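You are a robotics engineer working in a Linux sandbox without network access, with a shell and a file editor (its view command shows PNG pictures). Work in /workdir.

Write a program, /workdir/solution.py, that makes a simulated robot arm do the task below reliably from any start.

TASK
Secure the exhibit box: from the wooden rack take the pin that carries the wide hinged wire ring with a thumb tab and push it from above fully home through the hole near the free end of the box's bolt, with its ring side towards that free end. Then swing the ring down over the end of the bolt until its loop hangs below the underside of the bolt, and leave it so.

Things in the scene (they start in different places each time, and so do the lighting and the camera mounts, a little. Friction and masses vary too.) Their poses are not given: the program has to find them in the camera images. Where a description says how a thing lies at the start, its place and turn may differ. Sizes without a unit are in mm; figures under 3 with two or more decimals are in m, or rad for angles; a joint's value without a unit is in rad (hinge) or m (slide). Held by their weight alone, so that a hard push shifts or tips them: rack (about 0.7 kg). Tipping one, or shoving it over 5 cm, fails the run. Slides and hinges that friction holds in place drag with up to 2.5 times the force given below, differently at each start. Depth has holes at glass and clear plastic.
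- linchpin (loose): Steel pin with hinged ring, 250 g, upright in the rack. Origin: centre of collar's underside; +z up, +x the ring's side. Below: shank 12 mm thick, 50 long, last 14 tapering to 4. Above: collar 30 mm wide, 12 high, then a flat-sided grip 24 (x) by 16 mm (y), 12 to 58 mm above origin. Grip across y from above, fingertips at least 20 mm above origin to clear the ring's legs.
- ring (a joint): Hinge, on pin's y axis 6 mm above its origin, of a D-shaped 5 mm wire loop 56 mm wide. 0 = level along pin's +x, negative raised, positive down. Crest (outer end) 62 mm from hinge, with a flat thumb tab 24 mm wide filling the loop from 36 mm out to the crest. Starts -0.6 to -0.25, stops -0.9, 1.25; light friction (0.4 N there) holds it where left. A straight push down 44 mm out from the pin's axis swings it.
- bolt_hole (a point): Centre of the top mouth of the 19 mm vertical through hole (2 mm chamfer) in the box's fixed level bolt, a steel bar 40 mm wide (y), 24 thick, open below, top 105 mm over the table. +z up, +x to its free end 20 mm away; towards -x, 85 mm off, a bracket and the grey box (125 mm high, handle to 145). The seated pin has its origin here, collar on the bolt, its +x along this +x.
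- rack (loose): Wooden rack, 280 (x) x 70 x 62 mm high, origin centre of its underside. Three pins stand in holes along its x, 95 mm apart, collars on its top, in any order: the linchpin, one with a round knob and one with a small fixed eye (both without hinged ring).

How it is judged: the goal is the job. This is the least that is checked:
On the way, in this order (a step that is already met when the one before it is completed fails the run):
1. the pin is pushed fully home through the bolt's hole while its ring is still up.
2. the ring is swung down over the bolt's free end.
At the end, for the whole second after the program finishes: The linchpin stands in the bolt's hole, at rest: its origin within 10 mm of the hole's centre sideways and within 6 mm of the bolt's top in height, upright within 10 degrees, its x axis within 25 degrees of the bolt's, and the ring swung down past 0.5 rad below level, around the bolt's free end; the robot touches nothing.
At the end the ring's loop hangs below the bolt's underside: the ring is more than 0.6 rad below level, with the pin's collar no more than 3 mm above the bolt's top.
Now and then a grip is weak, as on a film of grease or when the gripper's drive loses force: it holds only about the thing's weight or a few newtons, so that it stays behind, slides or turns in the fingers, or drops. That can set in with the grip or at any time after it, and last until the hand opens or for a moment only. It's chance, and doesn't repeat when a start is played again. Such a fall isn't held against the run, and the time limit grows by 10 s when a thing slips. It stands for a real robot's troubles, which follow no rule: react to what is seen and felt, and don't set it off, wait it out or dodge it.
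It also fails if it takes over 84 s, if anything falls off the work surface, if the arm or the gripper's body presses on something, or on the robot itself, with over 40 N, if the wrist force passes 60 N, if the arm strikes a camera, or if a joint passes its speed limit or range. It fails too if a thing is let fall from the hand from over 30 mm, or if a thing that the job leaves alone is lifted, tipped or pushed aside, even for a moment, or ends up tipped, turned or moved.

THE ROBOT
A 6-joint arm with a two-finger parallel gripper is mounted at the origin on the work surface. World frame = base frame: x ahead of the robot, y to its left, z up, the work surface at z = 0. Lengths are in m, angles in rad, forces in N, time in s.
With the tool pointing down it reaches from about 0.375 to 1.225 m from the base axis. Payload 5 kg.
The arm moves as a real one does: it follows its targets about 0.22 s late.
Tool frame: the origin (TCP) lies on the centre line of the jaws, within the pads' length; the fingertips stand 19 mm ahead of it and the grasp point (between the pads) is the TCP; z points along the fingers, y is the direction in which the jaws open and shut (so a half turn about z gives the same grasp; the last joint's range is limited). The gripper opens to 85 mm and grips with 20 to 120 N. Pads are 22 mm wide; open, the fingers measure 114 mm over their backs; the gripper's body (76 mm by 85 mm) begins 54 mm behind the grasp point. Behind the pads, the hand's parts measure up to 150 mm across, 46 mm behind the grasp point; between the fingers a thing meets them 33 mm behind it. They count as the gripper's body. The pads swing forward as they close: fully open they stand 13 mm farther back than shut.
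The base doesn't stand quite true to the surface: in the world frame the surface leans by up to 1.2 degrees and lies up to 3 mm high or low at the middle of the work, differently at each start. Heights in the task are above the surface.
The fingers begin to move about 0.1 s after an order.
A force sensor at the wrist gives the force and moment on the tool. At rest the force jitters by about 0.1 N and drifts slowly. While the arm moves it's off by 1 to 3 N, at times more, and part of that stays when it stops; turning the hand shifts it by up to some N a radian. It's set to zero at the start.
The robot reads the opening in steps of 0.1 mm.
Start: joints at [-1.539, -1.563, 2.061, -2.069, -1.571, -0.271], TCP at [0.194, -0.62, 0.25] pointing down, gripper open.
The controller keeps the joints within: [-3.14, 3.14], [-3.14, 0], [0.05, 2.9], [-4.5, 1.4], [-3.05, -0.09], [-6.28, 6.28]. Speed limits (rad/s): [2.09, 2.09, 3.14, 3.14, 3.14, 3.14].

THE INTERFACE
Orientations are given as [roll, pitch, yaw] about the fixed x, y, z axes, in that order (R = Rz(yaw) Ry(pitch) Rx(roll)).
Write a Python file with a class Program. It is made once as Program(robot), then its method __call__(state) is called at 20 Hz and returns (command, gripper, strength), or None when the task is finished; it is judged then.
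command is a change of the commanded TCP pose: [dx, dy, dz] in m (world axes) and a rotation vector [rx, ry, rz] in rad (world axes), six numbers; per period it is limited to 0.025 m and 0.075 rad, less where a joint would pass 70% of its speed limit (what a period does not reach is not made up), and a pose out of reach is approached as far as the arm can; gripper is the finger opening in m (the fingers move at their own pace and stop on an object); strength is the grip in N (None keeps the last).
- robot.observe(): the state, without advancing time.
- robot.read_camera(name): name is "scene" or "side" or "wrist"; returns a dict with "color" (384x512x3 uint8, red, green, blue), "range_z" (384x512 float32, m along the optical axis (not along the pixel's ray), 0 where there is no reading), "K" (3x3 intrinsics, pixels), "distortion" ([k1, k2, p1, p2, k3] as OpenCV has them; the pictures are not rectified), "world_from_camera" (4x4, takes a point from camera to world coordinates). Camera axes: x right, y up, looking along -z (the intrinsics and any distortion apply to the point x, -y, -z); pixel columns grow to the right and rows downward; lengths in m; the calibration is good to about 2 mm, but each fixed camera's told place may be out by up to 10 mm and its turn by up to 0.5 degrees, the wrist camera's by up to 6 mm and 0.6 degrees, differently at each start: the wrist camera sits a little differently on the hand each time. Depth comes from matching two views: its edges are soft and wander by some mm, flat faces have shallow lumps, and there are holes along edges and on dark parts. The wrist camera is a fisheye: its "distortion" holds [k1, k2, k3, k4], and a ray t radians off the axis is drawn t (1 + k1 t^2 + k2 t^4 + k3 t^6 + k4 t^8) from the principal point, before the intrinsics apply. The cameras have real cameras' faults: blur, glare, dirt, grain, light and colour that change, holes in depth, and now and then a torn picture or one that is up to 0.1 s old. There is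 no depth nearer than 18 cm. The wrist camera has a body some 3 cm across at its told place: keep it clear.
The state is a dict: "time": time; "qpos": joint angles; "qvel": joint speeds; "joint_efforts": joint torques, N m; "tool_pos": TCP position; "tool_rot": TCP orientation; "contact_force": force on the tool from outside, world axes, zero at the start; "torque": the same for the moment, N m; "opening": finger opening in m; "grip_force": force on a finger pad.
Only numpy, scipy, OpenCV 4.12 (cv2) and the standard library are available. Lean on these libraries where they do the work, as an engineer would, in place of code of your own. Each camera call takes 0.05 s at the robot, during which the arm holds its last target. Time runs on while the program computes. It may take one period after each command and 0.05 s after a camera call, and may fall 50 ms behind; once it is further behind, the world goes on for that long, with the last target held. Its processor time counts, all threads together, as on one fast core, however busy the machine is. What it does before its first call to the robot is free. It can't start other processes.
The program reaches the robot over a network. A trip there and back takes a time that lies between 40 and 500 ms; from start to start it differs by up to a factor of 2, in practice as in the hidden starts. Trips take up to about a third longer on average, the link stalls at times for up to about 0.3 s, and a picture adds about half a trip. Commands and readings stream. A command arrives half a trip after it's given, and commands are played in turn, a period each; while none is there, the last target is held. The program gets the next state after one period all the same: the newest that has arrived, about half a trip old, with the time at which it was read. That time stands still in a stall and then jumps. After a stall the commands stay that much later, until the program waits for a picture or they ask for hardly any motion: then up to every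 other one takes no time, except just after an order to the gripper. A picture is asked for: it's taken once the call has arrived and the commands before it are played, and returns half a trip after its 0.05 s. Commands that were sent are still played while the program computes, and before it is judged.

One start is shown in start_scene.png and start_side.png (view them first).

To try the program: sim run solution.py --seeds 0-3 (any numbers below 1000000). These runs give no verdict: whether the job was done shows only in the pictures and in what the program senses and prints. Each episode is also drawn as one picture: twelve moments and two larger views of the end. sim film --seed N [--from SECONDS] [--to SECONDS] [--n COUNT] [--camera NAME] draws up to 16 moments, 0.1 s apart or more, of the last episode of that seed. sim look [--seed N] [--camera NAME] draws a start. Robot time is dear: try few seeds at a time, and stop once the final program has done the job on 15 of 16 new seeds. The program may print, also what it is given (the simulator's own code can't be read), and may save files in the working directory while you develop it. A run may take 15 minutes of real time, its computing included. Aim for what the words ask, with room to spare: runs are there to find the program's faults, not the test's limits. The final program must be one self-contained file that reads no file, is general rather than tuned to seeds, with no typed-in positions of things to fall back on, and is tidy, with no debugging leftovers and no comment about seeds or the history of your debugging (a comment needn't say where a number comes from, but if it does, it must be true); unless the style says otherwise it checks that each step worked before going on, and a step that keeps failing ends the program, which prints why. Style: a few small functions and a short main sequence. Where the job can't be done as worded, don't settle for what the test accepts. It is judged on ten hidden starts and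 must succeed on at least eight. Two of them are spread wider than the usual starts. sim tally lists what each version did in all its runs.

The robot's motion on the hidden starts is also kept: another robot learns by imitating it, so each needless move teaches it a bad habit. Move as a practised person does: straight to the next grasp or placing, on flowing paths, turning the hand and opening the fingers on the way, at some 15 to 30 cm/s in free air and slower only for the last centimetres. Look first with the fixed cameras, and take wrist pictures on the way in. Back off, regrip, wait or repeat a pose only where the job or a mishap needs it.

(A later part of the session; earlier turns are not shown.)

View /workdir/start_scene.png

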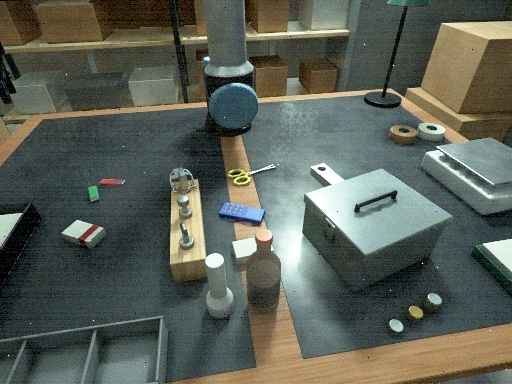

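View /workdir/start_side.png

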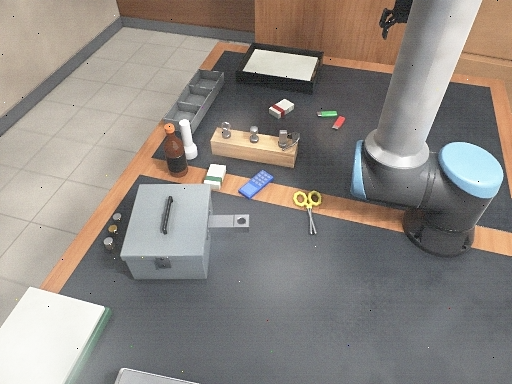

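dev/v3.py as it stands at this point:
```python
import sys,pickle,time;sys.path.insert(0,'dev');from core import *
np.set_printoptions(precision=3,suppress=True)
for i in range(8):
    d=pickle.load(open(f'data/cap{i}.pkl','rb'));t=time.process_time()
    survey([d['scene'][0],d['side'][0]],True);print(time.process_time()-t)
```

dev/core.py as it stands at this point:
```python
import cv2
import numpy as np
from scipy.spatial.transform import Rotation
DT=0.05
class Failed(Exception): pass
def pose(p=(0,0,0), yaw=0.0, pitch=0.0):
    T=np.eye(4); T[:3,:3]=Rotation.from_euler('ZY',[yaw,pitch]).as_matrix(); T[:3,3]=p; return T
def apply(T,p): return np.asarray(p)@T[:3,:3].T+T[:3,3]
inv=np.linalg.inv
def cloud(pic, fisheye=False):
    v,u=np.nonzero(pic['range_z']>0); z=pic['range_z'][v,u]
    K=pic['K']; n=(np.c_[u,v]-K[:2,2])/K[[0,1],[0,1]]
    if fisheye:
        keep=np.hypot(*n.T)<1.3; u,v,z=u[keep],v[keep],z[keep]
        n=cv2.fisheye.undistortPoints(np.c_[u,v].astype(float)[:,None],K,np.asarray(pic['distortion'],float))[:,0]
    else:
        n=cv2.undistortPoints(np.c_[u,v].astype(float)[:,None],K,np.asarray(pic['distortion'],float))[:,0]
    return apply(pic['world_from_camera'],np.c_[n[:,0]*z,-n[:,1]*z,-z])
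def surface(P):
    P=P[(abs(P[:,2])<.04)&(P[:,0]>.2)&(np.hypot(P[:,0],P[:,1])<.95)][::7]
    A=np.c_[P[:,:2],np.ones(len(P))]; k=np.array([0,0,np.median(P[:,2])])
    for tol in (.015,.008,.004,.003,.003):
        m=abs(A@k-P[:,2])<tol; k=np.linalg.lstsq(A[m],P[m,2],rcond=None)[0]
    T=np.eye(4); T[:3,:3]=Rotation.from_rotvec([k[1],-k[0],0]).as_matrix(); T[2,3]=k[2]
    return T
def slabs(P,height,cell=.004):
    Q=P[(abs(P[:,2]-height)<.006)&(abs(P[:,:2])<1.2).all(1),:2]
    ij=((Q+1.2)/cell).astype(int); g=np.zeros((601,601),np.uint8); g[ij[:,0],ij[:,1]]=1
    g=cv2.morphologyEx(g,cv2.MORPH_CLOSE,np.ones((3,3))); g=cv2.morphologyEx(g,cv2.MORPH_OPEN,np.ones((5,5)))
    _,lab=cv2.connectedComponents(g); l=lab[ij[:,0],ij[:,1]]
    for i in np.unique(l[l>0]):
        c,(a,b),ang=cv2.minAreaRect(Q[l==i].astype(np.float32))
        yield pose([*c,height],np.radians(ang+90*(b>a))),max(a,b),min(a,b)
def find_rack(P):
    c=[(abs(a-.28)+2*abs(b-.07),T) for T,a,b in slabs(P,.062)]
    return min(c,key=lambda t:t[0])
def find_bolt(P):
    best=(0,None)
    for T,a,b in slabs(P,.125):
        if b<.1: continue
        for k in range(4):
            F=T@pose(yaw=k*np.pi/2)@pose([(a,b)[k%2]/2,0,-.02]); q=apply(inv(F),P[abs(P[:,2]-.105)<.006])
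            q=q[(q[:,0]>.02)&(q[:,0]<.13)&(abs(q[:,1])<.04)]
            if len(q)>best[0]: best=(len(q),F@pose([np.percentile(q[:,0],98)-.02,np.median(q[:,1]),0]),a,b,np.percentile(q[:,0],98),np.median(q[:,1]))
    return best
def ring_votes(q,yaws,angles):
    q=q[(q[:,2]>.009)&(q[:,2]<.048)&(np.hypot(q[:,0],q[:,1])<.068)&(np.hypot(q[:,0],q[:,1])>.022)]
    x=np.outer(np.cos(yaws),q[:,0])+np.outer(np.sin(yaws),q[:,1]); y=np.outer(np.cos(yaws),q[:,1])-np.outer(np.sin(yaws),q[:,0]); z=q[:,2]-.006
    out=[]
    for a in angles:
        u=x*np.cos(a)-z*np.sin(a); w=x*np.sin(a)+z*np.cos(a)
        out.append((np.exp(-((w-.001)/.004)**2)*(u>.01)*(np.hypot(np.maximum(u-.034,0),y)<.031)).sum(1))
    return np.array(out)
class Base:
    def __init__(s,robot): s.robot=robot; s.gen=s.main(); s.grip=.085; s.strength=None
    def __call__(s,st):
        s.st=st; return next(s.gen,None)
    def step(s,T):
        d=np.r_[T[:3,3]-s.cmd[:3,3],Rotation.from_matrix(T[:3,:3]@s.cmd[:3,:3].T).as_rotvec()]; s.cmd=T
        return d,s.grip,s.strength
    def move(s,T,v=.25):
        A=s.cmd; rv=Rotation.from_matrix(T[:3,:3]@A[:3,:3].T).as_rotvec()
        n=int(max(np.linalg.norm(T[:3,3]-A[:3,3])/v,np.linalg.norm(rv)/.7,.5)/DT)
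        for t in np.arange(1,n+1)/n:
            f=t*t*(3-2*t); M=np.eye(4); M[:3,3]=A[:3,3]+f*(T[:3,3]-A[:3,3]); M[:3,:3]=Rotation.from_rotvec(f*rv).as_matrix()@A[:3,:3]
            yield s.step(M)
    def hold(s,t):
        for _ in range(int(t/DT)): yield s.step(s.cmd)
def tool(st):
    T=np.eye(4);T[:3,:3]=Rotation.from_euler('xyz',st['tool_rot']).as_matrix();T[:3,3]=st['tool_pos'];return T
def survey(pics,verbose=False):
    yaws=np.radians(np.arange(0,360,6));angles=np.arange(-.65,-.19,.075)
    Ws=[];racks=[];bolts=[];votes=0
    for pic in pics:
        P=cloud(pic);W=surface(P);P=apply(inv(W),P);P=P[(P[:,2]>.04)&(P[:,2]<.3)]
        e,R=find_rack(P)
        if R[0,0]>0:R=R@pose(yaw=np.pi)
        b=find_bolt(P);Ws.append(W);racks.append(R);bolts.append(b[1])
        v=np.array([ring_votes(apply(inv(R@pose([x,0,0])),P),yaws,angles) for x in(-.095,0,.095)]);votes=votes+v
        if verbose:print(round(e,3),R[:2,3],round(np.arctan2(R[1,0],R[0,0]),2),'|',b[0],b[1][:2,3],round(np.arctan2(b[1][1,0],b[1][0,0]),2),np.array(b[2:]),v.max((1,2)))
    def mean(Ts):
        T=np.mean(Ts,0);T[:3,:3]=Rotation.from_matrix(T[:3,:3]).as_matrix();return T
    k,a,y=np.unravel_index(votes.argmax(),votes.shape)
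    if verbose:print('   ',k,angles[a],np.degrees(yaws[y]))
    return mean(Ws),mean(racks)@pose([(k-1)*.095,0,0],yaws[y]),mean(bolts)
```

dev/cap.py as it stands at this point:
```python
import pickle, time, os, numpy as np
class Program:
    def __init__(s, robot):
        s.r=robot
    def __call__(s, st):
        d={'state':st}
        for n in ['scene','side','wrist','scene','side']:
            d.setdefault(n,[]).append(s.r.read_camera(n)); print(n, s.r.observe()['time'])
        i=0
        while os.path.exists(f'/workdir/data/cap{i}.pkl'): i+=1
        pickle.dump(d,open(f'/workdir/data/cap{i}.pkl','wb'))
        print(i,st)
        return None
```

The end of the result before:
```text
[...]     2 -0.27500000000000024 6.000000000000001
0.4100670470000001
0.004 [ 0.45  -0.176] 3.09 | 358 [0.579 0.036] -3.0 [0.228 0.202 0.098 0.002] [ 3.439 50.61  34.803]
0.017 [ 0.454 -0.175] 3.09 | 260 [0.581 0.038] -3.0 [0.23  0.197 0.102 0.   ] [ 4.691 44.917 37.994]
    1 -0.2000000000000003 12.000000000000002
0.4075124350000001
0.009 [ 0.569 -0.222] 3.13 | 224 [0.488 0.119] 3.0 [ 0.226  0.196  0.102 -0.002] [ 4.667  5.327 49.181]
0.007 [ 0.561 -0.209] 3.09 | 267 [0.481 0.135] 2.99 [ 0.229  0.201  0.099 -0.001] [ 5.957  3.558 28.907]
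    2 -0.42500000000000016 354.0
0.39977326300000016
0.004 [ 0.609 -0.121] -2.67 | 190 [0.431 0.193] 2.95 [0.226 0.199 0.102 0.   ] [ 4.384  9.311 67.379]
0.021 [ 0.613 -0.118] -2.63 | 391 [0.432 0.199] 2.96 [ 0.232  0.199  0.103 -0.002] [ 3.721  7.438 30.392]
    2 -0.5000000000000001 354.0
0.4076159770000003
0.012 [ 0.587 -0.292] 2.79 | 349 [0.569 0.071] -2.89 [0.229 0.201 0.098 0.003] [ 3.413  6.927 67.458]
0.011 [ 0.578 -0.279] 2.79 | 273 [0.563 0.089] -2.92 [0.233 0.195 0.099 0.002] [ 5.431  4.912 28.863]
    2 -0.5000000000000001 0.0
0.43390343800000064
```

```bash
cd /workdir; python3 - <<'E'
s=open('dev/core.py').read()
i=s.index('def survey')
s=s[:i]+'''
def survey(pics,verbose=False):
    yaws=np.radians(np.arange(0,360,6));angles=np.arange(-.65,-.19,.075)
    Ws=[];Ps=[];bolts=[]
    for pic in pics:
        P=cloud(pic);W=surface(P);P=apply(inv(W),P);P=P[(P[:,2]>.04)&(P[:,2]<.3)]
        Ws.append(W);Ps.append(P);bolts.append(find_bolt(P)[1])
    def mean(Ts):
        T=np.mean(Ts,0);T[:3,:3]=Rotation.from_matrix(T[:3,:3]).as_matrix();return T
    B=mean(bolts);P=np.vstack([p+B[:3,3]-b[:3,3] for p,b in zip(Ps,bolts)])
    e,R=find_rack(P)
    votes=np.array([ring_votes(apply(inv(R@pose([x,0,0])),P),yaws,angles) for x in(-.095,0,.095)])
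    k,a,y=np.unravel_index(votes.argmax(),votes.shape)
    if verbose:print(e,R[:2,3],votes.max((1,2)),k,angles[a],np.degrees(yaws[y]))
    return mean(Ws),R@pose([(k-1)*.095,0,0],yaws[y]),B
'''
open('dev/core.py','w').write(s)
open('dev/view.py','w').write(s+'''
import pickle
FLIP=np.diag([-1.,1,-1,1])
class Program(Base):
    def main(s):
        s.cmd=tool(s.st); d={}
        d['fixed']=[s.robot.read_camera(n) for n in('scene','side')]
        W,pin,bolt=survey(d['fixed'],True); d['est']=W,pin,bolt
        def shot(n): d[n]=(s.robot.read_camera('wrist'),s.robot.observe(),s.cmd)
        s.grip=.045
        yield from s.move(W@pin@pose([.04,0,.148])@FLIP)
        yield from s.hold(.2); shot('pin')
        yield from s.move(W@bolt@pose([.04,0,.125])@FLIP)
        yield from s.hold(.2); shot('bolt')
        pickle.dump(d,open('/workdir/data/view_%d.pkl'%(d['fixed'][0]['world_from_camera'][0,3]*1e5),'wb'))
''')
E
python3 dev/v3.py; sim run dev/view.py --seeds 0-5; ls data
```

```text
0.024098100066184958 [ 0.581 -0.287] [  3.831 114.078  88.831] 1 -0.27500000000000024 354.0
0.399618413
0.00820374429225923 [ 0.616 -0.18 ] [ 2.995  8.298 98.29 ] 2 -0.3500000000000002 6.000000000000001
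0.42554660300000013
0.028837995529174765 [ 0.558 -0.122] [ 5.227  6.974 58.396] 2 -0.2000000000000003 354.0
0.3672418040000003
0.03900006592273708 [ 0.565 -0.092] [86.896  3.931  4.558] 0 -0.3500000000000002 180.0
0.3930237710000002
0.015520768165588339 [ 0.45  -0.177] [ 6.952 85.274 67.745] 1 -0.2000000000000003 12.000000000000002
0.37544670599999996
0.023467048406600965 [ 0.565 -0.216] [69.057  5.285 10.688] 0 -0.42500000000000016 162.0
0.3838625480000002
0.028491407036781324 [ 0.609 -0.118] [97.513 12.241  4.659] 0 -0.5000000000000001 168.0
0.37654792599999976
0.035083176493644674 [ 0.58  -0.286] [ 6.06   9.451 89.164] 2 -0.5750000000000001 0.0
0.41338428999999977
seed 0: ran (7.85 s, 0.05 s of it while the program computed)
  peaks (forces smoothed over 0.04 s; joint_speed as a share of its limit): {'wrist_N': 1.15, 'joint_speed': 0.44}
  printed:
    0.03900006592273708 [ 0.56454694 -0.09243029] [86.89645916  3.93073788  4.55788026] 0 -0.3500000000000002 180.0
seed 1: ran (6.54 s, 0.06 s of it while the program computed)
  peaks (forces smoothed over 0.04 s; joint_speed as a share of its limit): {'wrist_N': 1.46, 'joint_speed': 0.35}
  printed:
    0.00820374429225923 [ 0.61605513 -0.18024902] [ 2.9954467   8.29845947 98.29045217] 2 -0.3500000000000002 6.000000000000001
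seed 2: ran (6.49 s, 0.05 s of it while the program computed)
  peaks (forces smoothed over 0.04 s; joint_speed as a share of its limit): {'wrist_N': 1.31, 'joint_speed': 0.3}
  printed:
    0.024098100066184958 [ 0.58067322 -0.28707221] [  3.83070807 114.07782051  88.83093306] 1 -0.27500000000000024 354.0
seed 3: ran (7.77 s, 0.05 s of it while the program computed)
  peaks (forces smoothed over 0.04 s; joint_speed as a share of its limit): {'wrist_N': 1.62, 'joint_speed': 0.42}
  printed:
    0.028837995529174765 [ 0.55795175 -0.122401  ] [ 5.22716868  6.97426866 58.39552447] 2 -0.2000000000000003 354.0
seed 4: ran (6.76 s)
  peaks (forces smoothed over 0.04 s; joint_speed as a share of its limit): {'wrist_N': 1.77, 'joint_speed': 0.36}
  printed:
    0.015520768165588339 [ 0.449633   -0.17653127] [ 6.95180547 85.27397715 67.74465243] 1 -0.2000000000000003 12.000000000000002
seed 5: ran (6.98 s)
  peaks (forces smoothed over 0.04 s; joint_speed as a share of its limit): {'wrist_N': 1.25, 'joint_speed': 0.39}
  printed:
    0.023467048406600965 [ 0.56493235 -0.21641833] [69.05722626  5.28502684 10.68816272] 0 -0.42500000000000016 162.0
seed 0 drawn, picture: /workdir/pics/film_14_0.png
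seed 1 drawn, picture: /workdir/pics/film_14_1.png
seed 2 drawn, picture: /workdir/pics/film_14_2.png
seed 3 drawn, picture: /workdir/pics/film_14_3.png
seed 4 drawn, picture: /workdir/pics/film_14_4.png
seed 5 drawn, picture: /workdir/pics/film_14_5.png
6 run
cap0.pkl
cap1.pkl
cap2.pkl
cap3.pkl
cap4.pkl
cap5.pkl
cap6.pkl
cap7.pkl
view_110633.pkl
view_111366.pkl
view_111467.pkl
view_111969.pkl
view_112162.pkl
view_112742.pkl
```

```bash
cd /workdir; cat > dev/v4.py <<'E'
import sys,pickle,glob;sys.path.insert(0,'dev');from core import *
np.set_printoptions(precision=4,suppress=True)
rows=[]
for f in sorted(glob.glob('data/view*')):
    d=pickle.load(open(f,'rb'));row=[]
    for n in('pin','bolt'):
        c,st,cmd=d[n];P=cloud(c,True);W=surface(P);print(n,W[2,[0,1,3]],d['est'][0][2,[0,1,3]],st['tool_pos']-cmd[:3,3],st['opening'],st['contact_force'])
        v,u=np.nonzero(c['range_z']>0);K=c['K'];k=np.hypot(*((np.c_[u,v]-K[:2,2])/K[0,0]).T)<1.3
        H=np.full((384,512),-1.);H[v[k],u[k]]=apply(inv(W),P)[:,2]
        h=cv2.applyColorMap(np.clip((H-.04)/.09*255,0,255).astype(np.uint8),cv2.COLORMAP_TURBO);h[H==-1]=255
        for im in(c['color'][...,::-1],h):row.append(cv2.resize(im[125:245,196:316],None,fx=3.4,fy=3.4,interpolation=cv2.INTER_CUBIC))
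    rows.append(np.hstack(row))
cv2.imwrite('dev/a.png',np.vstack(rows[:3]));cv2.imwrite('dev/b.png',np.vstack(rows[3:]))
E
python3 dev/v4.py
```

View /workdir/dev/a.png

View /workdir/dev/b.png

```text
pin [-0.0056  0.017   0.0084] [-0.0075  0.0159  0.009 ] [-0.0002 -0.0004  0.    ] 0.045031999999999996 [-7.9964 -6.5607 -0.0198]
bolt [-0.0025  0.0204  0.0038] [-0.0075  0.0159  0.009 ] [ 0.     -0.0007 -0.    ] 0.045031999999999996 [-6.8905 -2.8591 -0.1879]
pin [ 0.0176  0.0107 -0.0095] [ 0.0215 -0.0002 -0.0125] [-0.0002 -0.0004  0.    ] 0.045031999999999996 [-1.0009  0.2214 -0.1663]
bolt [ 0.0156  0.0107 -0.01  ] [ 0.0215 -0.0002 -0.0125] [-0.0001 -0.0006 -0.    ] 0.045031999999999996 [-1.7986 -0.0236  0.0712]
pin [-0.0003  0.0159 -0.0024] [-0.0016  0.0167  0.0026] [-0.0005 -0.0009  0.0001] 0.045031999999999996 [-1.4524 -1.6358 -0.1954]
bolt [-0.0005  0.0167 -0.002 ] [-0.0016  0.0167  0.0026] [-0.     -0.0014 -0.0001] 0.045031999999999996 [-1.3744 -2.2287 -0.1644]
pin [-0.0191  0.0008  0.0107] [-0.0183 -0.0009  0.0068] [-0.0004 -0.0006  0.    ] 0.045031999999999996 [ 1.2885  5.0652 -0.0915]
bolt [-0.0199  0.0005  0.0106] [-0.0183 -0.0009  0.0068] [-0.0004 -0.0022 -0.0001] 0.045031999999999996 [0.6864 6.6936 0.1987]
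pin [ 0.0022  0.0089 -0.0023] [ 0.0058  0.0185 -0.0064] [-0.0006 -0.0006  0.0001] 0.045031999999999996 [ 0.0812  0.8396 -0.098 ]
bolt [ 0.0029  0.0093 -0.0012] [ 0.0058  0.0185 -0.0064] [ 0.0004 -0.0011 -0.0001] 0.045031999999999996 [-0.1231  1.7265 -0.4232]
pin [-0.0149 -0.0027  0.0064] [-0.0179 -0.0024  0.0127] [-0.0004 -0.0009  0.0001] 0.045031999999999996 [ 4.2911 -0.6764  0.0806]
bolt [-0.0154 -0.0022  0.0068] [-0.0179 -0.0024  0.0127] [-0.0016 -0.003  -0.0002] 0.045031999999999996 [ 4.3466 -0.5608  0.5568]
```

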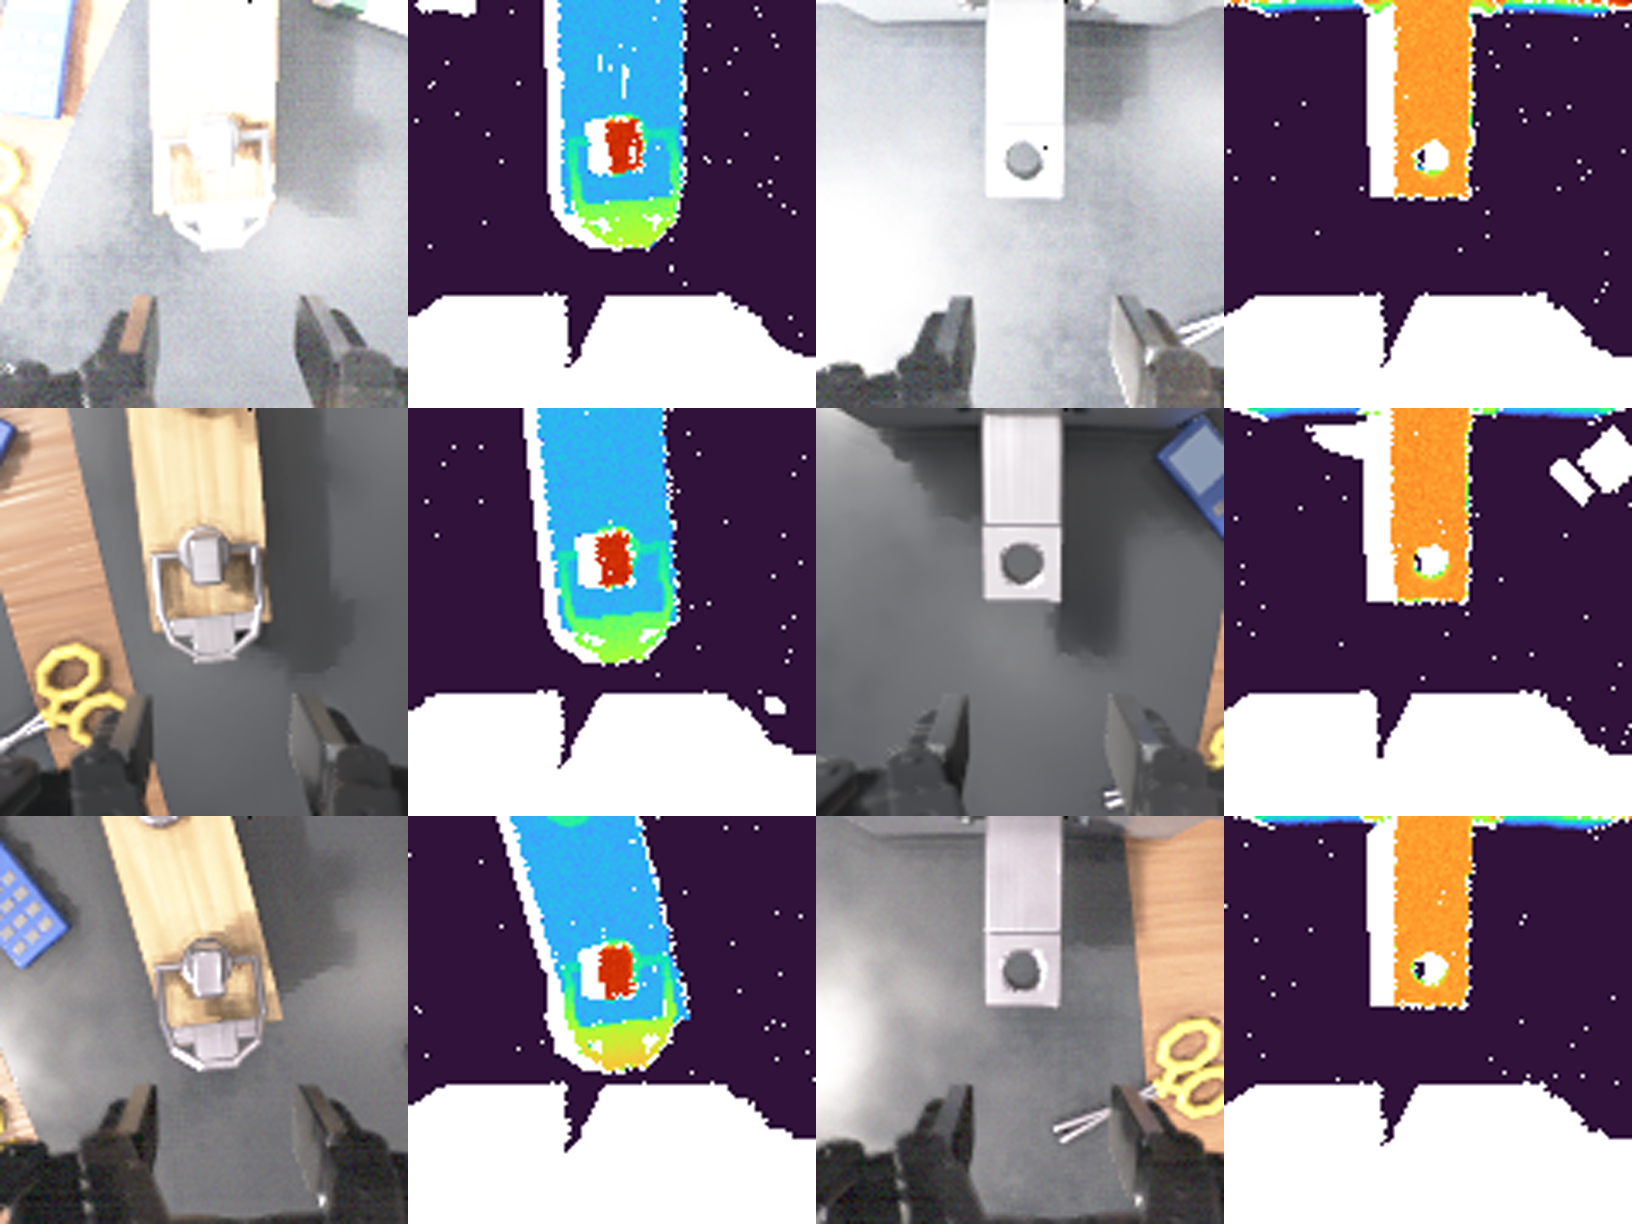

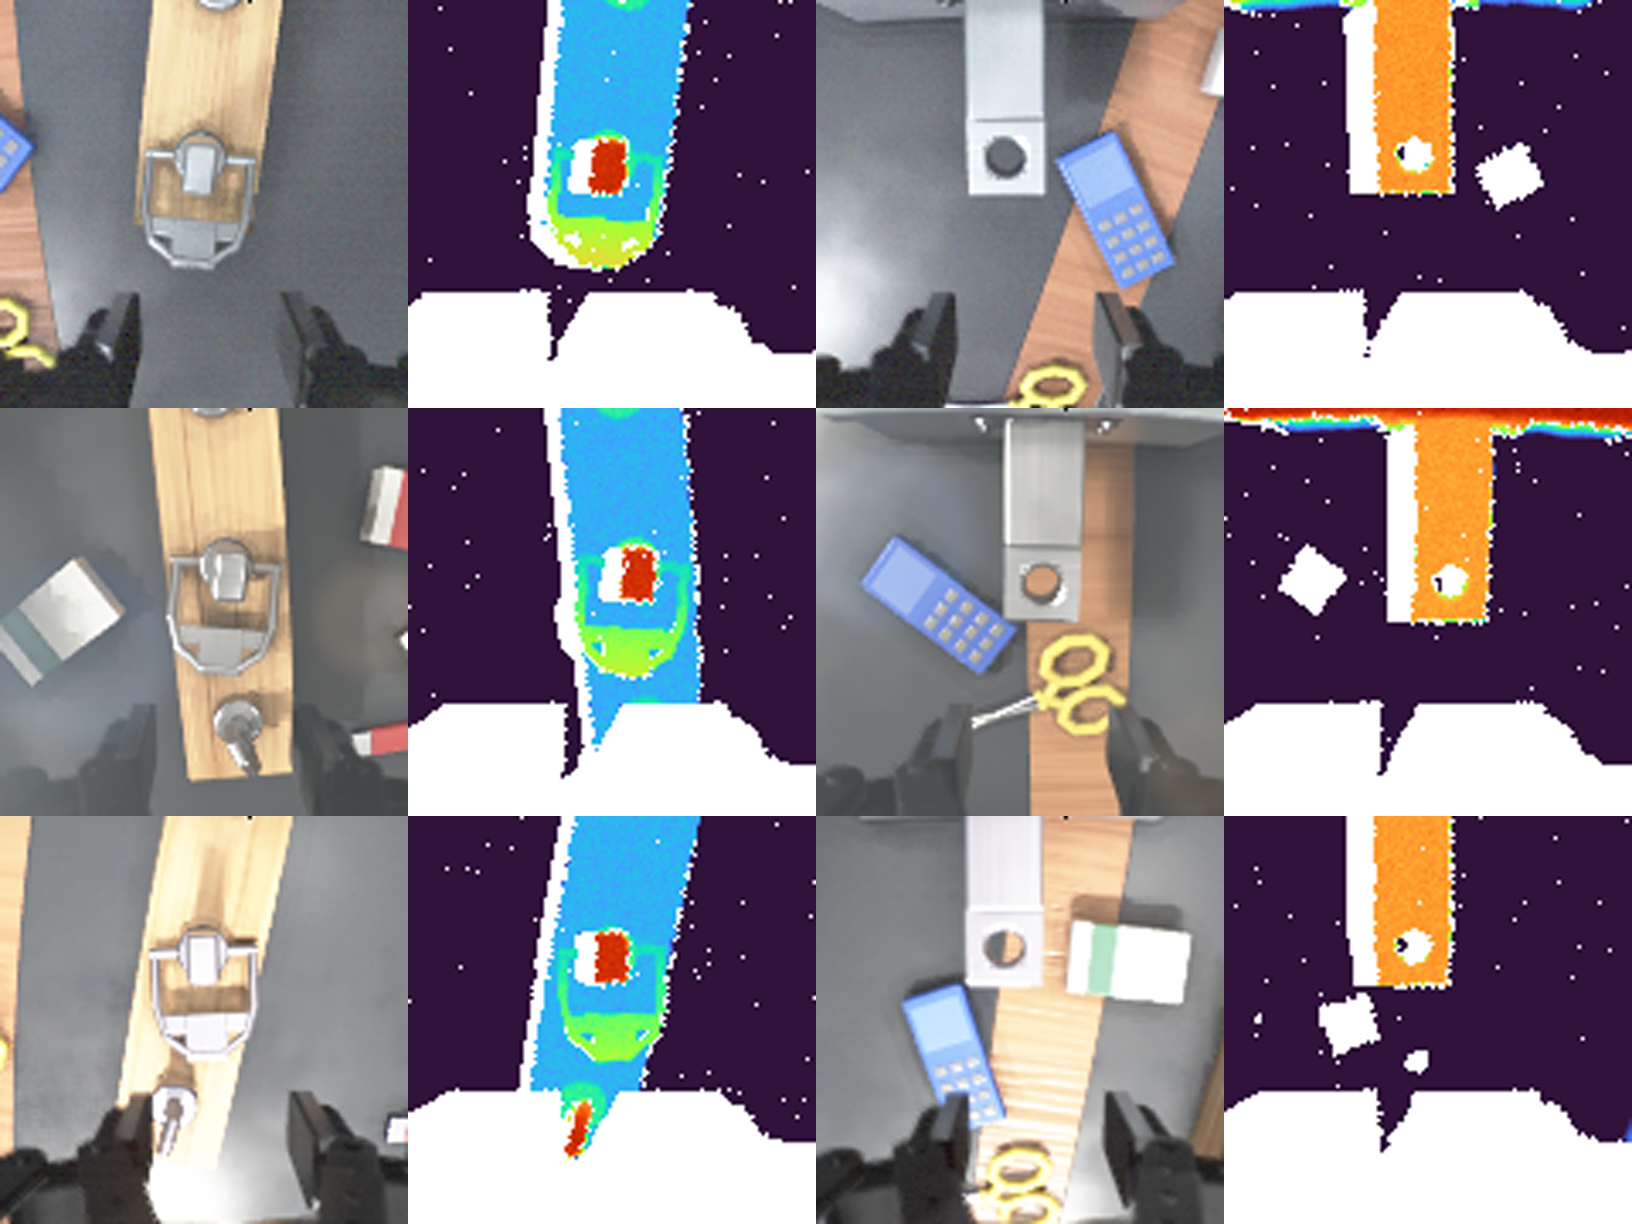

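```bash
cd /workdir; cat > dev/v5.py <<'E'
import sys,pickle,glob;sys.path.insert(0,'dev');from core import *
np.set_printoptions(precision=2,suppress=True)
rows=[]
for i in range(8):
    c=pickle.load(open(f'data/cap{i}.pkl','rb'))['wrist'][0]
    im=cv2.resize(c['color'][195:265,175:345,::-1],None,fx=5,fy=5,interpolation=cv2.INTER_CUBIC)
    im=(255*(im/255.)**.6).astype(np.uint8)
    m=cv2.resize((c['range_z'][195:265,175:345]>0).astype(np.uint8),None,fx=5,fy=5,interpolation=cv2.INTER_NEAREST)
    cs,_=cv2.findContours(m,cv2.RETR_LIST,cv2.CHAIN_APPROX_NONE);cv2.drawContours(im,cs,-1,(0,0,255));rows.append(im)
cv2.imwrite('dev/a.png',np.vstack([np.hstack(rows[i:i+2]) for i in range(0,8,2)]))
for f in sorted(glob.glob('data/view*')):
    d=pickle.load(open(f,'rb'));W,pin,bolt=d['est']
    P=np.vstack([apply(inv(surface(cloud(c))),cloud(c)) for c in d['fixed']]);P=P[(P[:,0]>.3)&(P[:,0]<.95)&(abs(P[:,1])<.3)&(P[:,2]<.3)]
    print('tall',np.sort(P[:,2])[-10]*1000)
    P=cloud(d['pin'][0],True);P=apply(inv(surface(P)@pin),P)
    for x in(-.19,-.095,0,.095):
        q=P[np.hypot(P[:,0]-x,P[:,1])<.025]
        if len(q)>20:print(x,np.sort(q[:,2])[-15]*1000,end=' | ')
    print()
E
python3 dev/v5.py
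```

View /workdir/dev/a.png

```text
tall 190.3328468986463
-0.19 32.2592047039986 | -0.095 52.547050675362975 | 0 58.01362743522174 | 0.095 -59.43173694889426 | 
tall 190.90309709212502
-0.19 39.11074627915368 | -0.095 58.7780312264086 | 0 58.39571445160325 | 0.095 -59.71302666099676 | 
tall 189.87027784748693
-0.19 0.15508884540497286 | -0.095 52.038985824262895 | 0 57.61441624304301 | 0.095 -59.835696202533626 | 
tall 190.3929399625917
-0.19 16.154432215423938 | -0.095 58.05075608793675 | 0 58.317719939028485 | 0.095 -59.90953604823386 | 
tall 190.85743485415782
-0.19 -59.87170882438378 | -0.095 52.252004416039334 | 0 57.6854733027848 | 0.095 2.305855988471099 | 
tall 190.73914815996824
-0.19 -59.65395115998828 | -0.095 52.610360313093715 | 0 57.78100675921928 | 0.095 57.066041535110706 |
```

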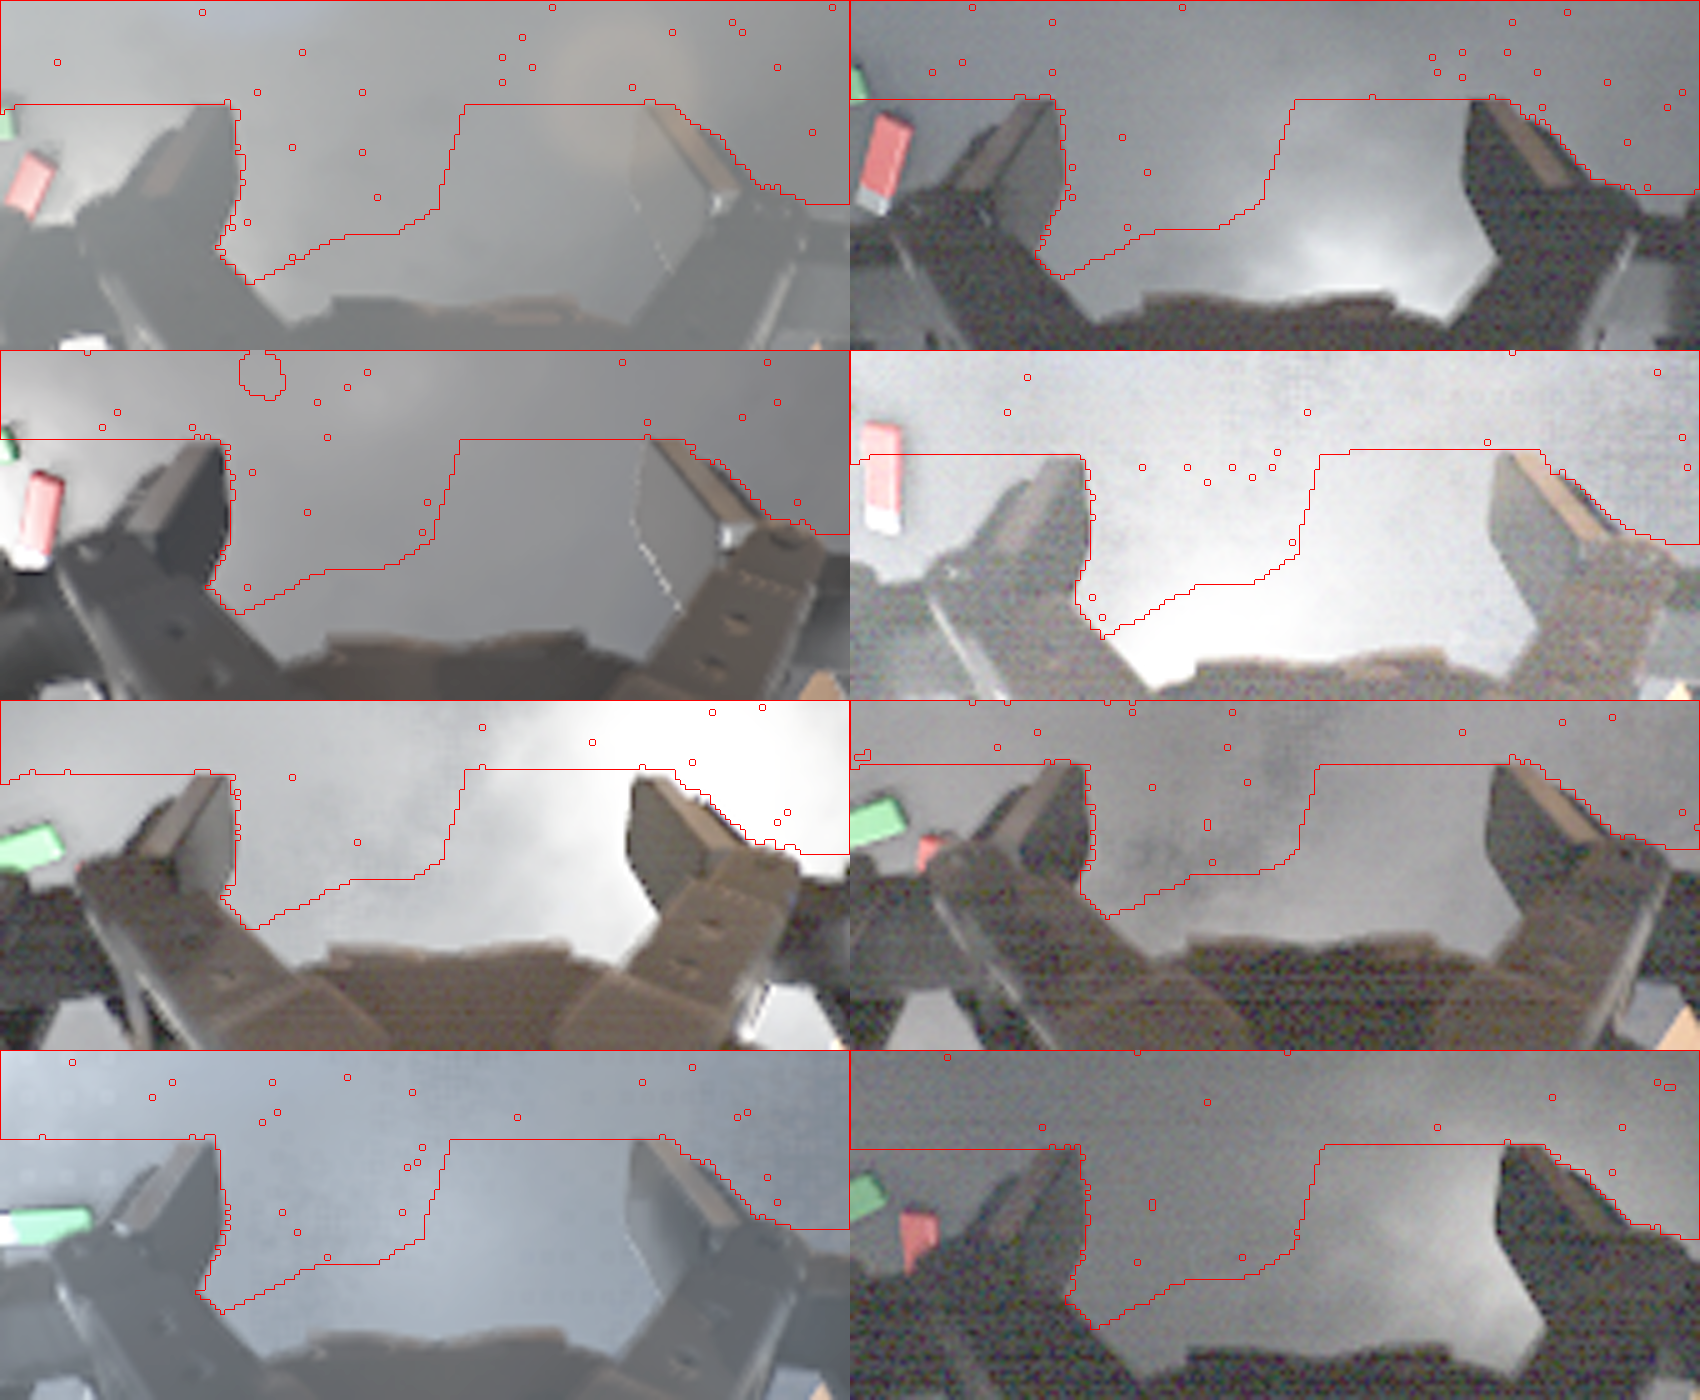

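```bash
cd /workdir; cat > solution.py <<'E'
"""Take the linchpin from the rack, seat it in the box's bolt and swing its ring down.

Poses are 4x4 matrices in the world frame unless a docstring says otherwise. Lengths are in m.
"""
import cv2
import numpy as np
from numpy.linalg import inv, norm
from scipy.spatial.transform import Rotation

DT = 0.05
RACK_TOP, BOLT_TOP, BOX_TOP = 0.062, 0.105, 0.125
SLOTS = (-0.095, 0.0, 0.095)
SHANK, PIN_TOP, HINGE = 0.050, 0.058, 0.006
FINGERTIP = 0.019            # ahead of the TCP
GRASP = 0.046                # TCP above the pin's origin
OPEN, STRENGTH = 0.040, 30.0
FAST, ACCEL = 0.28, 0.7
RING_GOAL, RING_ENOUGH = 0.85, 0.70
TRIES = 4

# Outlines seen from above, as weighted rectangles (x0, x1, y0, y1, weight) that add up.
RACK = [(-0.14, 0.14, -0.035, 0.035, 2), (-0.165, 0.165, -0.06, 0.06, -1)]
BOLT = [(-0.07, 0.02, -0.02, 0.02, 2), (-0.07, 0.045, -0.045, 0.045, -1)]
BOX = [(-0.2, -0.085, -0.1, 0.1, 0.2), (-0.075, 0.04, -0.1, 0.1, -0.2)]
GRIP = [(-0.012, 0.012, -0.008, 0.008, 2), (-0.02, 0.02, -0.016, 0.016, -1)]
PAD = [(-0.008, 0.011, -0.02, 0.0, -2), (-0.008, 0.021, -0.02, 0.01, 1)]


class Failed(Exception):
    """The job can't go on."""


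class Mishap(Exception):
    """A step went wrong and may be tried again."""


# ---------------------------------------------------------------- geometry

def rigid(position, rotation):
    T = np.eye(4)
    T[:3, :3], T[:3, 3] = rotation.as_matrix(), position
    return T


def pose(x=0.0, y=0.0, z=0.0, yaw=0.0, pitch=0.0):
    return rigid((x, y, z), Rotation.from_euler("ZY", (yaw, pitch)))


def hand(frame, x=0.0, y=0.0, z=0.0, lean=0.0):
    """The tool pointing down at a place in `frame`, its camera on the frame's -x side."""
    return frame @ pose(x, y, z, pitch=np.pi + lean)


def apply(T, points):
    return points @ T[:3, :3].T + T[:3, 3]


def change(A, B):
    """Shift and rotation vector that take pose A to pose B."""
    return np.r_[B[:3, 3] - A[:3, 3], Rotation.from_matrix(B[:3, :3] @ A[:3, :3].T).as_rotvec()]


def changed(A, d):
    return rigid(A[:3, 3] + d[:3], Rotation.from_rotvec(d[3:]) * Rotation.from_matrix(A[:3, :3]))


def trajectory(start, legs):
    """One pose per period along legs (pose, speed, corner radius), from rest to rest."""
    metric = np.r_[1, 1, 1, 0.3, 0.3, 0.3]
    corners = [np.zeros(6)] + [change(start, leg[0]) * metric for leg in legs]
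    path, limit = [corners[0]], [0.0]
    for i, (_, speed, radius) in enumerate(legs):
        a, b, c = path[-1], corners[i + 1], corners[min(i + 2, len(legs))]
        radius = min(radius, norm(a - b), norm(c - b))
        enter, leave = (b + (p - b) * radius / max(norm(p - b), 1e-9) for p in (a, c))
        t = np.linspace(0, 1, 100)[1:, None]
        path += [*(a + t * (enter - a)), *((1 - t) ** 2 * enter + 2 * t * (1 - t) * b + t ** 2 * leave)]
        limit += [speed] * 2 * len(t)
    path, v = np.array(path), np.array(limit)
    ds = norm(np.diff(path, axis=0), axis=1)
    s = np.r_[0, np.cumsum(ds)]
    v[-1] = 0
    v = np.sqrt((v ** 2 + 2 * ACCEL * abs(s[:, None] - s)).min(axis=1))
    times = np.r_[0, np.cumsum(2 * ds / (v[1:] + v[:-1] + 1e-9))]
    ticks = np.arange(DT, times[-1] + DT, DT)
    samples = np.column_stack([np.interp(ticks, times, axis) for axis in path.T])
    return [changed(start, d / metric) for d in samples]


# -------------------------------------------------------------- perception

def cloud(picture, fisheye=False):
    """World points of the pixels that have depth."""
    v, u = np.nonzero(picture["range_z"] > 0)
    pixels, K = np.c_[u, v].astype(float), picture["K"]
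    if fisheye:
        pixels = pixels[norm(pixels - K[:2, 2], axis=1) < 1.1 * K[0, 0]]
    lens = cv2.fisheye if fisheye else cv2
    x, y = lens.undistortPoints(pixels[:, None], K, np.asarray(picture["distortion"], float))[:, 0].T
    z = picture["range_z"][pixels[:, 1].astype(int), pixels[:, 0].astype(int)]
    return apply(picture["world_from_camera"], np.c_[x * z, -y * z, -z])


def in_front(points):
    return points[(points[:, 0] > 0.2) & (norm(points[:, :2], axis=1) < 1.1) & (points[:, 2] < 0.35)]


def layer(points, height, tolerance):
    return points[abs(points[:, 2] - height) < tolerance]


def find_surface(points):
    """Frame of the work surface: the world frame, leaned and lifted onto it."""
    points = layer(points, 0, 0.04)[::5]
    A, fit = np.c_[points[:, :2], np.ones(len(points))], np.r_[0, 0, np.median(points[:, 2])]
    for tolerance in (0.015, 0.008, 0.004, 0.003, 0.003):
        near = abs(A @ fit - points[:, 2]) < tolerance
        fit = np.linalg.lstsq(A[near], points[near, 2], rcond=None)[0]
    return rigid((0, 0, fit[2]), Rotation.from_rotvec((fit[1], -fit[0], 0)))


def match(parts, guess, reach, cell, yaws=(0.0,)):
    """Slide and turn outlines over their points, given as pairs (points, outline), around `guess`.

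    Returns the best pose and its score: the weighted number of occupied cells.
    """
    r = round(reach / cell)
    n = r + round(max(abs(np.array(outline)[:, :4]).max() for _, outline in parts) / cell)
    best = guess, -np.inf
    for yaw in yaws:
        frame, score = guess @ pose(yaw=yaw), np.zeros((2 * r + 1, 2 * r + 1), np.float32)
        for points, outline in parts:
            cells = np.floor(apply(inv(frame), points)[:, :2] / cell).astype(int) + n
            grid = np.zeros((2 * n, 2 * n), np.uint8)
            grid[tuple(cells[((cells >= 0) & (cells < 2 * n)).all(axis=1)].T)] = 1
            sums = cv2.integral(grid, sdepth=cv2.CV_32F)
            for *edges, weight in outline:
                x0, x1, y0, y1 = (slice(n - r + k, n + r + k + 1) for k in np.rint(np.divide(edges, cell)).astype(int))
                score += weight * (sums[x1, y1] - sums[x0, y1] - sums[x1, y0] + sums[x0, y0])
        score = cv2.GaussianBlur(score, (0, 0), max(1.0, 0.0012 / cell))
        i, j = np.unravel_index(score.argmax(), score.shape)
        if score[i, j] > best[1]:
            best = frame @ pose((i - r) * cell, (j - r) * cell), score[i, j]
    return best


def find_ring(points, pin, angles):
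    """Try the ring at every turn about `pin`. Returns the turned pin, the ring's angle and the votes."""
    q = apply(inv(pin), points) - (0, 0, HINGE)
    q = q[(norm(q, axis=1) < 0.07) & (norm(q[:, :2], axis=1) > 0.022)]
    yaws = np.radians(np.arange(-180, 180, 3))
    x = np.outer(np.cos(yaws), q[:, 0]) + np.outer(np.sin(yaws), q[:, 1])
    y = np.outer(np.cos(yaws), q[:, 1]) - np.outer(np.sin(yaws), q[:, 0])
    votes = []
    for angle in angles:
        along, off = x * np.cos(angle) - q[:, 2] * np.sin(angle), x * np.sin(angle) + q[:, 2] * np.cos(angle)
        wire = abs(np.hypot(np.maximum(along - 0.034, 0), y) - 0.028)
        shape = np.clip(1.5 - wire / 0.004, 0, 1) * (along > 0) + ((along > 0.036) & (along < 0.062) & (abs(y) < 0.014))
        votes.append((shape * np.clip(1 - ((off - 0.0015) / 0.005) ** 2, 0, 1)).sum(axis=1))
    votes = np.array(votes)
    i, j = np.unravel_index(votes.argmax(), votes.shape)
    return pin @ pose(yaw=yaws[j]), angles[i], votes[i, j]


def find_linchpin(points, slots):
    """Of the pins standing at `slots`, the one with a raised ring; poses in the surface's frame."""
    raised = points[points[:, 2] > slots[0][2, 3] + 0.007]
    return max((find_ring(raised, slot, np.arange(-0.7, -0.15, 0.05)) for slot in slots), key=lambda found: found[2])


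def survey(pictures):
    """From the fixed cameras: the surface, and in its frame the points above it, the rack and the hole."""
    clouds = [in_front(cloud(picture)) for picture in pictures]
    surfaces = [find_surface(points) for points in clouds]
    clouds = [layer(apply(inv(surface), points), 0.2, 0.15) for surface, points in zip(surfaces, clouds)]
    points, turns = np.vstack(clouds), np.radians(np.arange(0, 360, 5))
    rack, rack_score = match([(layer(points, RACK_TOP, 0.006), RACK)], pose(z=RACK_TOP), 1.1, 0.005, turns[:36])
    hole, hole_score = match([(layer(points, BOLT_TOP, 0.006), BOLT), (layer(points, BOX_TOP, 0.006), BOX)],
                             pose(z=BOLT_TOP), 1.1, 0.005, turns)
    if rack_score < 250 or hole_score < 150:
        raise Mishap("the fixed cameras don't show both the rack and the bolt")
    for view in clouds:     # the cameras' told places disagree: bring their views of the rack together
        seen, _ = match([(layer(view, RACK_TOP, 0.006), RACK)], rack, 0.02, 0.002)
        view += rack[:3, 3] - seen[:3, 3]
    return changed(surfaces[0], change(*surfaces) / 2), np.vstack(clouds), rack, hole


def camera_shift(picture, tool, opening):
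    """Correction, in the tool's frame, that puts the open left fingertip's outline where the fingertip is."""
    tip = FINGERTIP - 0.013
    eye = (inv(tool) @ picture["world_from_camera"])[:3, 3]
    rays = apply(inv(tool), cloud(picture, fisheye=True)) - eye
    beyond = eye + rays * (tip - eye[2]) / rays[:, 2:]
    seen, score = match([(beyond, PAD)], pose(y=-opening / 2), 0.012, 0.00025)
    if score < 200:
        raise Mishap("the wrist camera doesn't show the fingertip")
    return pose(-seen[0, 3], -opening / 2 - seen[1, 3])


# ------------------------------------------------------------------- robot

class Program:
    def __init__(self, robot):
        self.robot, self.steps = robot, self.run()
        self.state = self.target = None
        self.fingers, self.holding = OPEN, False

    def __call__(self, state):
        self.state = state
        try:
            return next(self.steps, None)
        except (Failed, Mishap) as why:
            print("Stopped:", why)
            return None

    @property
    def tool(self):
        return rigid(self.state["tool_pos"], Rotation.from_euler("xyz", self.state["tool_rot"]))

    def follow(self, poses, until=None):
        """Send poses, one per period. Returns True if `until` cut them short."""
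        for target in poses:
            if self.holding and self.state["opening"] < 0.010:
                raise Mishap("the pin slipped out of the fingers")
            if until and until():
                return True
            command, self.target = change(self.target, target), target
            yield command, self.fingers, STRENGTH
        return False

    def move(self, *legs, until=None):
        return (yield from self.follow(trajectory(self.target, legs), until))

    def wait(self, seconds, until=None):
        return (yield from self.follow([self.target] * round(seconds / DT), until))

    def look(self):
        """The surface, and in its frame the points that the wrist camera sees."""
        yield from self.wait(0.2)
        points = apply(self.target @ self.shift @ inv(self.target), cloud(self.robot.read_camera("wrist"), fisheye=True))
        surface = find_surface(points)
        return surface, apply(inv(surface), points)

    def clear_height(self, a, b, radius):
        """Height above the surface of the tallest thing near the way from pose a to pose b."""
        a, b = ((inv(self.surface) @ T)[:2, 3] for T in (a, b))
        q = self.things[:, :2] - a
        aside = q - np.outer(np.clip(q @ (b - a) / max((b - a) @ (b - a), 1e-9), 0, 1), b - a)
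        heights = np.sort(self.things[norm(aside, axis=1) < radius, 2])
        return heights[-5] if len(heights) >= 5 else 0.0

    def travel(self, goal, hang, rise=0.0):
        """Go to `goal` over whatever is on the way, with `hang` below the TCP; straight up at first by `rise`."""
        floor = self.clear_height(self.target, goal, 0.06) + hang + 0.015
        here, there = (inv(self.surface) @ T for T in (self.target, goal))
        up = max(floor - here[2, 3], there[2, 3] - here[2, 3] if rise else 0.0, rise)
        down = floor - there[2, 3]
        legs = []
        if up > 0:
            legs.append((self.surface @ pose(z=up) @ here, FAST, max(up - rise, 0.02)))
        if down > 0.005:
            legs.append((self.surface @ pose(z=down) @ there, FAST, 0.05))
        yield from self.move(*legs, (goal, FAST, 0))

    def run(self):
        self.target = self.tool
        self.shift = camera_shift(self.robot.read_camera("wrist"), self.tool, self.state["opening"])
        self.surface, self.things, rack, hole = survey([self.robot.read_camera(name) for name in ("scene", "side")])
        slots = [rack @ pose(x) for x in SLOTS]
        pin, _, _ = find_linchpin(self.things, slots)
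        pin, hole = self.surface @ pin, self.surface @ hole

        yield from self.travel(hand(pin, x=0.035, z=0.145), FINGERTIP + 0.02)
        surface, points = yield from self.look()
        guess = inv(surface) @ pin
        top, score = match([(layer(points, RACK_TOP + PIN_TOP, 0.004), GRIP)], guess, 0.025, 0.0005)
        top[2, 3] = RACK_TOP
        pin, angle, votes = find_linchpin(points, [top])
        print("pin", score, votes, angle, (inv(guess) @ pin)[:3, 3], "shift", self.shift[:2, 3])
        pin = surface @ pin
        yield from self.move((hand(pin, z=0.11), 0.2, 0.025), (hand(pin, z=GRASP + 0.02), 0.15, 0), (hand(pin, z=GRASP), 0.08, 0))
        self.fingers = 0.0
        yield from self.wait(2.0, lambda: self.state["grip_force"] > 10 and self.state["opening"] < 0.018)
        self.holding = True
        yield from self.travel(hand(hole, x=0.03, z=GRASP + SHANK + 0.035), GRASP + SHANK, rise=SHANK + 0.01)
        surface, points = yield from self.look()
        guess = inv(surface) @ hole
        hole, score = match([(layer(points, BOLT_TOP, 0.004), BOLT)], guess, 0.025, 0.0005, np.radians(np.arange(-8, 8.1, 1)))
        hole[2, 3] = BOLT_TOP
        print("hole", score, (inv(guess) @ hole)[:3, 3])
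        hole = surface @ hole
        self.frames = dict(pin=pin, hole=hole)
        yield from self.move((hand(hole, z=GRASP + SHANK + 0.02), 0.12, 0.012), (hand(hole, z=GRASP + SHANK - 0.015), 0.05, 0),
                             (hand(hole, z=GRASP + 0.008), 0.07, 0), (hand(hole, z=GRASP + 0.001), 0.025, 0))
        base = self.state["contact_force"][2]
        yield from self.move((hand(hole, z=GRASP - 0.005), 0.004, 0), until=lambda: self.state["contact_force"][2] > base + 5)
        yield from self.wait(0.5)
        self.holding, self.fingers = False, 0.030
        yield from self.wait(2.0, lambda: self.state["opening"] > 0.024)

        def pusher(angle, lean=0.3):
            return hand(hole @ pose(z=HINGE, pitch=angle) @ pose(0.050, z=0.002, pitch=lean - angle) @ pose(0.011, z=FINGERTIP))
        yield from self.move((hand(hole, z=0.088), 0.15, 0.02), (hand(hole, x=0.052, z=0.085, lean=0.15), 0.15, 0))
        self.fingers = 0.0
        yield from self.move((hand(hole, x=0.058, z=0.045, lean=0.3), 0.08, 0.01), (pusher(0.3), 0.06, 0.015), (pusher(RING_GOAL), 0.04, 0))
        yield from self.wait(0.15)
        yield from self.move((hand(hole, x=0.075, z=0.06, lean=0.3), 0.15, 0.03), (hand(hole, x=0.075, z=0.135), 0.2, 0))
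        surface, points = yield from self.look()
E
cat > dev/log_tail.py <<'E'


import pickle as _pk, os as _os
_P = Program
class _R:
    def __init__(s, r, o): s.r, s.o = r, o
    def observe(s): return s.r.observe()
    def read_camera(s, n):
        c = s.r.read_camera(n); s.o.pics.append((n, len(s.o.log), c, s.o.target)); return c
class Program(_P):
    def __init__(s, robot):
        s.pics, s.log = [], []
        super().__init__(_R(robot, s))
    def __call__(s, st):
        try:
            out = super().__call__(st)
        except Exception:
            import traceback; print(traceback.format_exc()); out = None
        s.log.append((st, s.target, s.fingers))
        if out is None or st['time'] > 82 and len(s.log) % 20 == 0:
            name = '/workdir/data/run_%d.pkl' % (s.pics[1][2]['world_from_camera'][0, 3] * 1e6)
            _pk.dump(dict(pics=s.pics, log=s.log, attrs={k: v for k, v in vars(s).items() if isinstance(v, (np.ndarray, dict, float))}), open(name, 'wb')); print(name)
        return out
E
cat > dev/go.sh <<'E'
cd /workdir; cat solution.py dev/log_tail.py > dev/logged.py; sim run dev/logged.py --seeds $1
E
cat > dev/v6.py <<'E'
import sys,pickle,glob,time;sys.path.insert(0,'.');from solution import *
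import solution
m=solution.match
def mm(*a,**k):
    r=m(*a,**k);print('%.0f'%r[1],end=' ');return r
solution.match=mm
np.set_printoptions(precision=4,suppress=True)
for i in range(8):
    d=pickle.load(open(f'data/cap{i}.pkl','rb'));st=d['state']
    T=rigid(st['tool_pos'],Rotation.from_euler('xyz',st['tool_rot']))
    print(camera_shift(d['wrist'][0],T,st['opening'])[:2,3])
    for j in(0,1):
        t=time.process_time()
        W,P,rack,hole=survey([d['scene'][j],d['side'][j]])
        r=[find_linchpin(P,[rack@pose(x)]) for x in SLOTS]
        print(rack[:2,3],hole[:2,3],[(round(x[2]),round(np.degrees(np.arctan2(x[0][1,0],x[0][0,0])))) for x in r],round(time.process_time()-t,2))
E
python3 dev/v6.py
```

```text
364 [ 0.0053 -0.0028]
531 278 1561 617 [ 0.5775 -0.2847] [0.47 0.04] [(4, -113), (108, 163), (71, -23)] 0.8
540 272 1575 613 [ 0.5775 -0.2847] [0.47 0.04] [(3, -128), (114, 160), (79, -8)] 0.78
360 [0.004  0.0028]
550 275 1905 739 [ 0.6173 -0.185 ] [0.5762 0.098 ] [(3, -112), (4, -46), (84, 179)] 0.78
543 275 1930 727 [ 0.6173 -0.185 ] [0.5762 0.098 ] [(5, -142), (7, -58), (85, 176)] 0.81
368 [ 0.002 -0.001]
564 279 1430 850 [ 0.5613 -0.1244] [0.5394 0.2028] [(4, -125), (7, -26), (45, 163)] 0.78
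567 278 1441 835 [ 0.5613 -0.1244] [0.5394 0.2028] [(6, -152), (8, -17), (57, 169)] 0.77
366 [ 0.0053 -0.0028]
544 276 1570 946 [ 0.5703 -0.0872] [0.498  0.2425] [(86, -146), (5, -95), (5, -116)] 0.79
526 276 1565 935 [ 0.5703 -0.0872] [0.498  0.2425] [(86, -137), (5, -110), (5, -113)] 0.77
383 [-0.0018 -0.0025]
542 279 1002 857 [ 0.4515 -0.175 ] [0.5776 0.0358] [(5, -77), (83, -164), (64, -32)] 0.75
549 277 989 835 [ 0.4515 -0.175 ] [0.5737 0.0402] [(3, -83), (77, -161), (59, -32)] 0.75
389 [-0.0043 -0.0037]
476 266 1373 689 [ 0.5684 -0.2154] [0.4796 0.1287] [(4, -122), (6, -125), (66, 172)] 0.76
479 263 1577 742 [ 0.565 -0.215] [0.4796 0.1287] [(75, 165), (5, 147), (5, -99)] 0.76
370 [0.0018 0.0008]
580 282 1775 866 [ 0.612  -0.1201] [0.431  0.1982] [(90, -168), (8, -114), (4, -45)] 0.75
572 279 1794 850 [ 0.612  -0.1201] [0.4301 0.1933] [(93, -171), (7, -159), (4, -63)] 0.76
366 [ 0.0037 -0.002 ]
486 255 1925 687 [ 0.5839 -0.2817] [0.5639 0.0786] [(5, -53), (6, -113), (95, 166)] 0.77
501 251 1932 657 [ 0.5869 -0.2881] [0.5643 0.0724] [(6, -56), (6, -131), (94, 166)] 0.76
```

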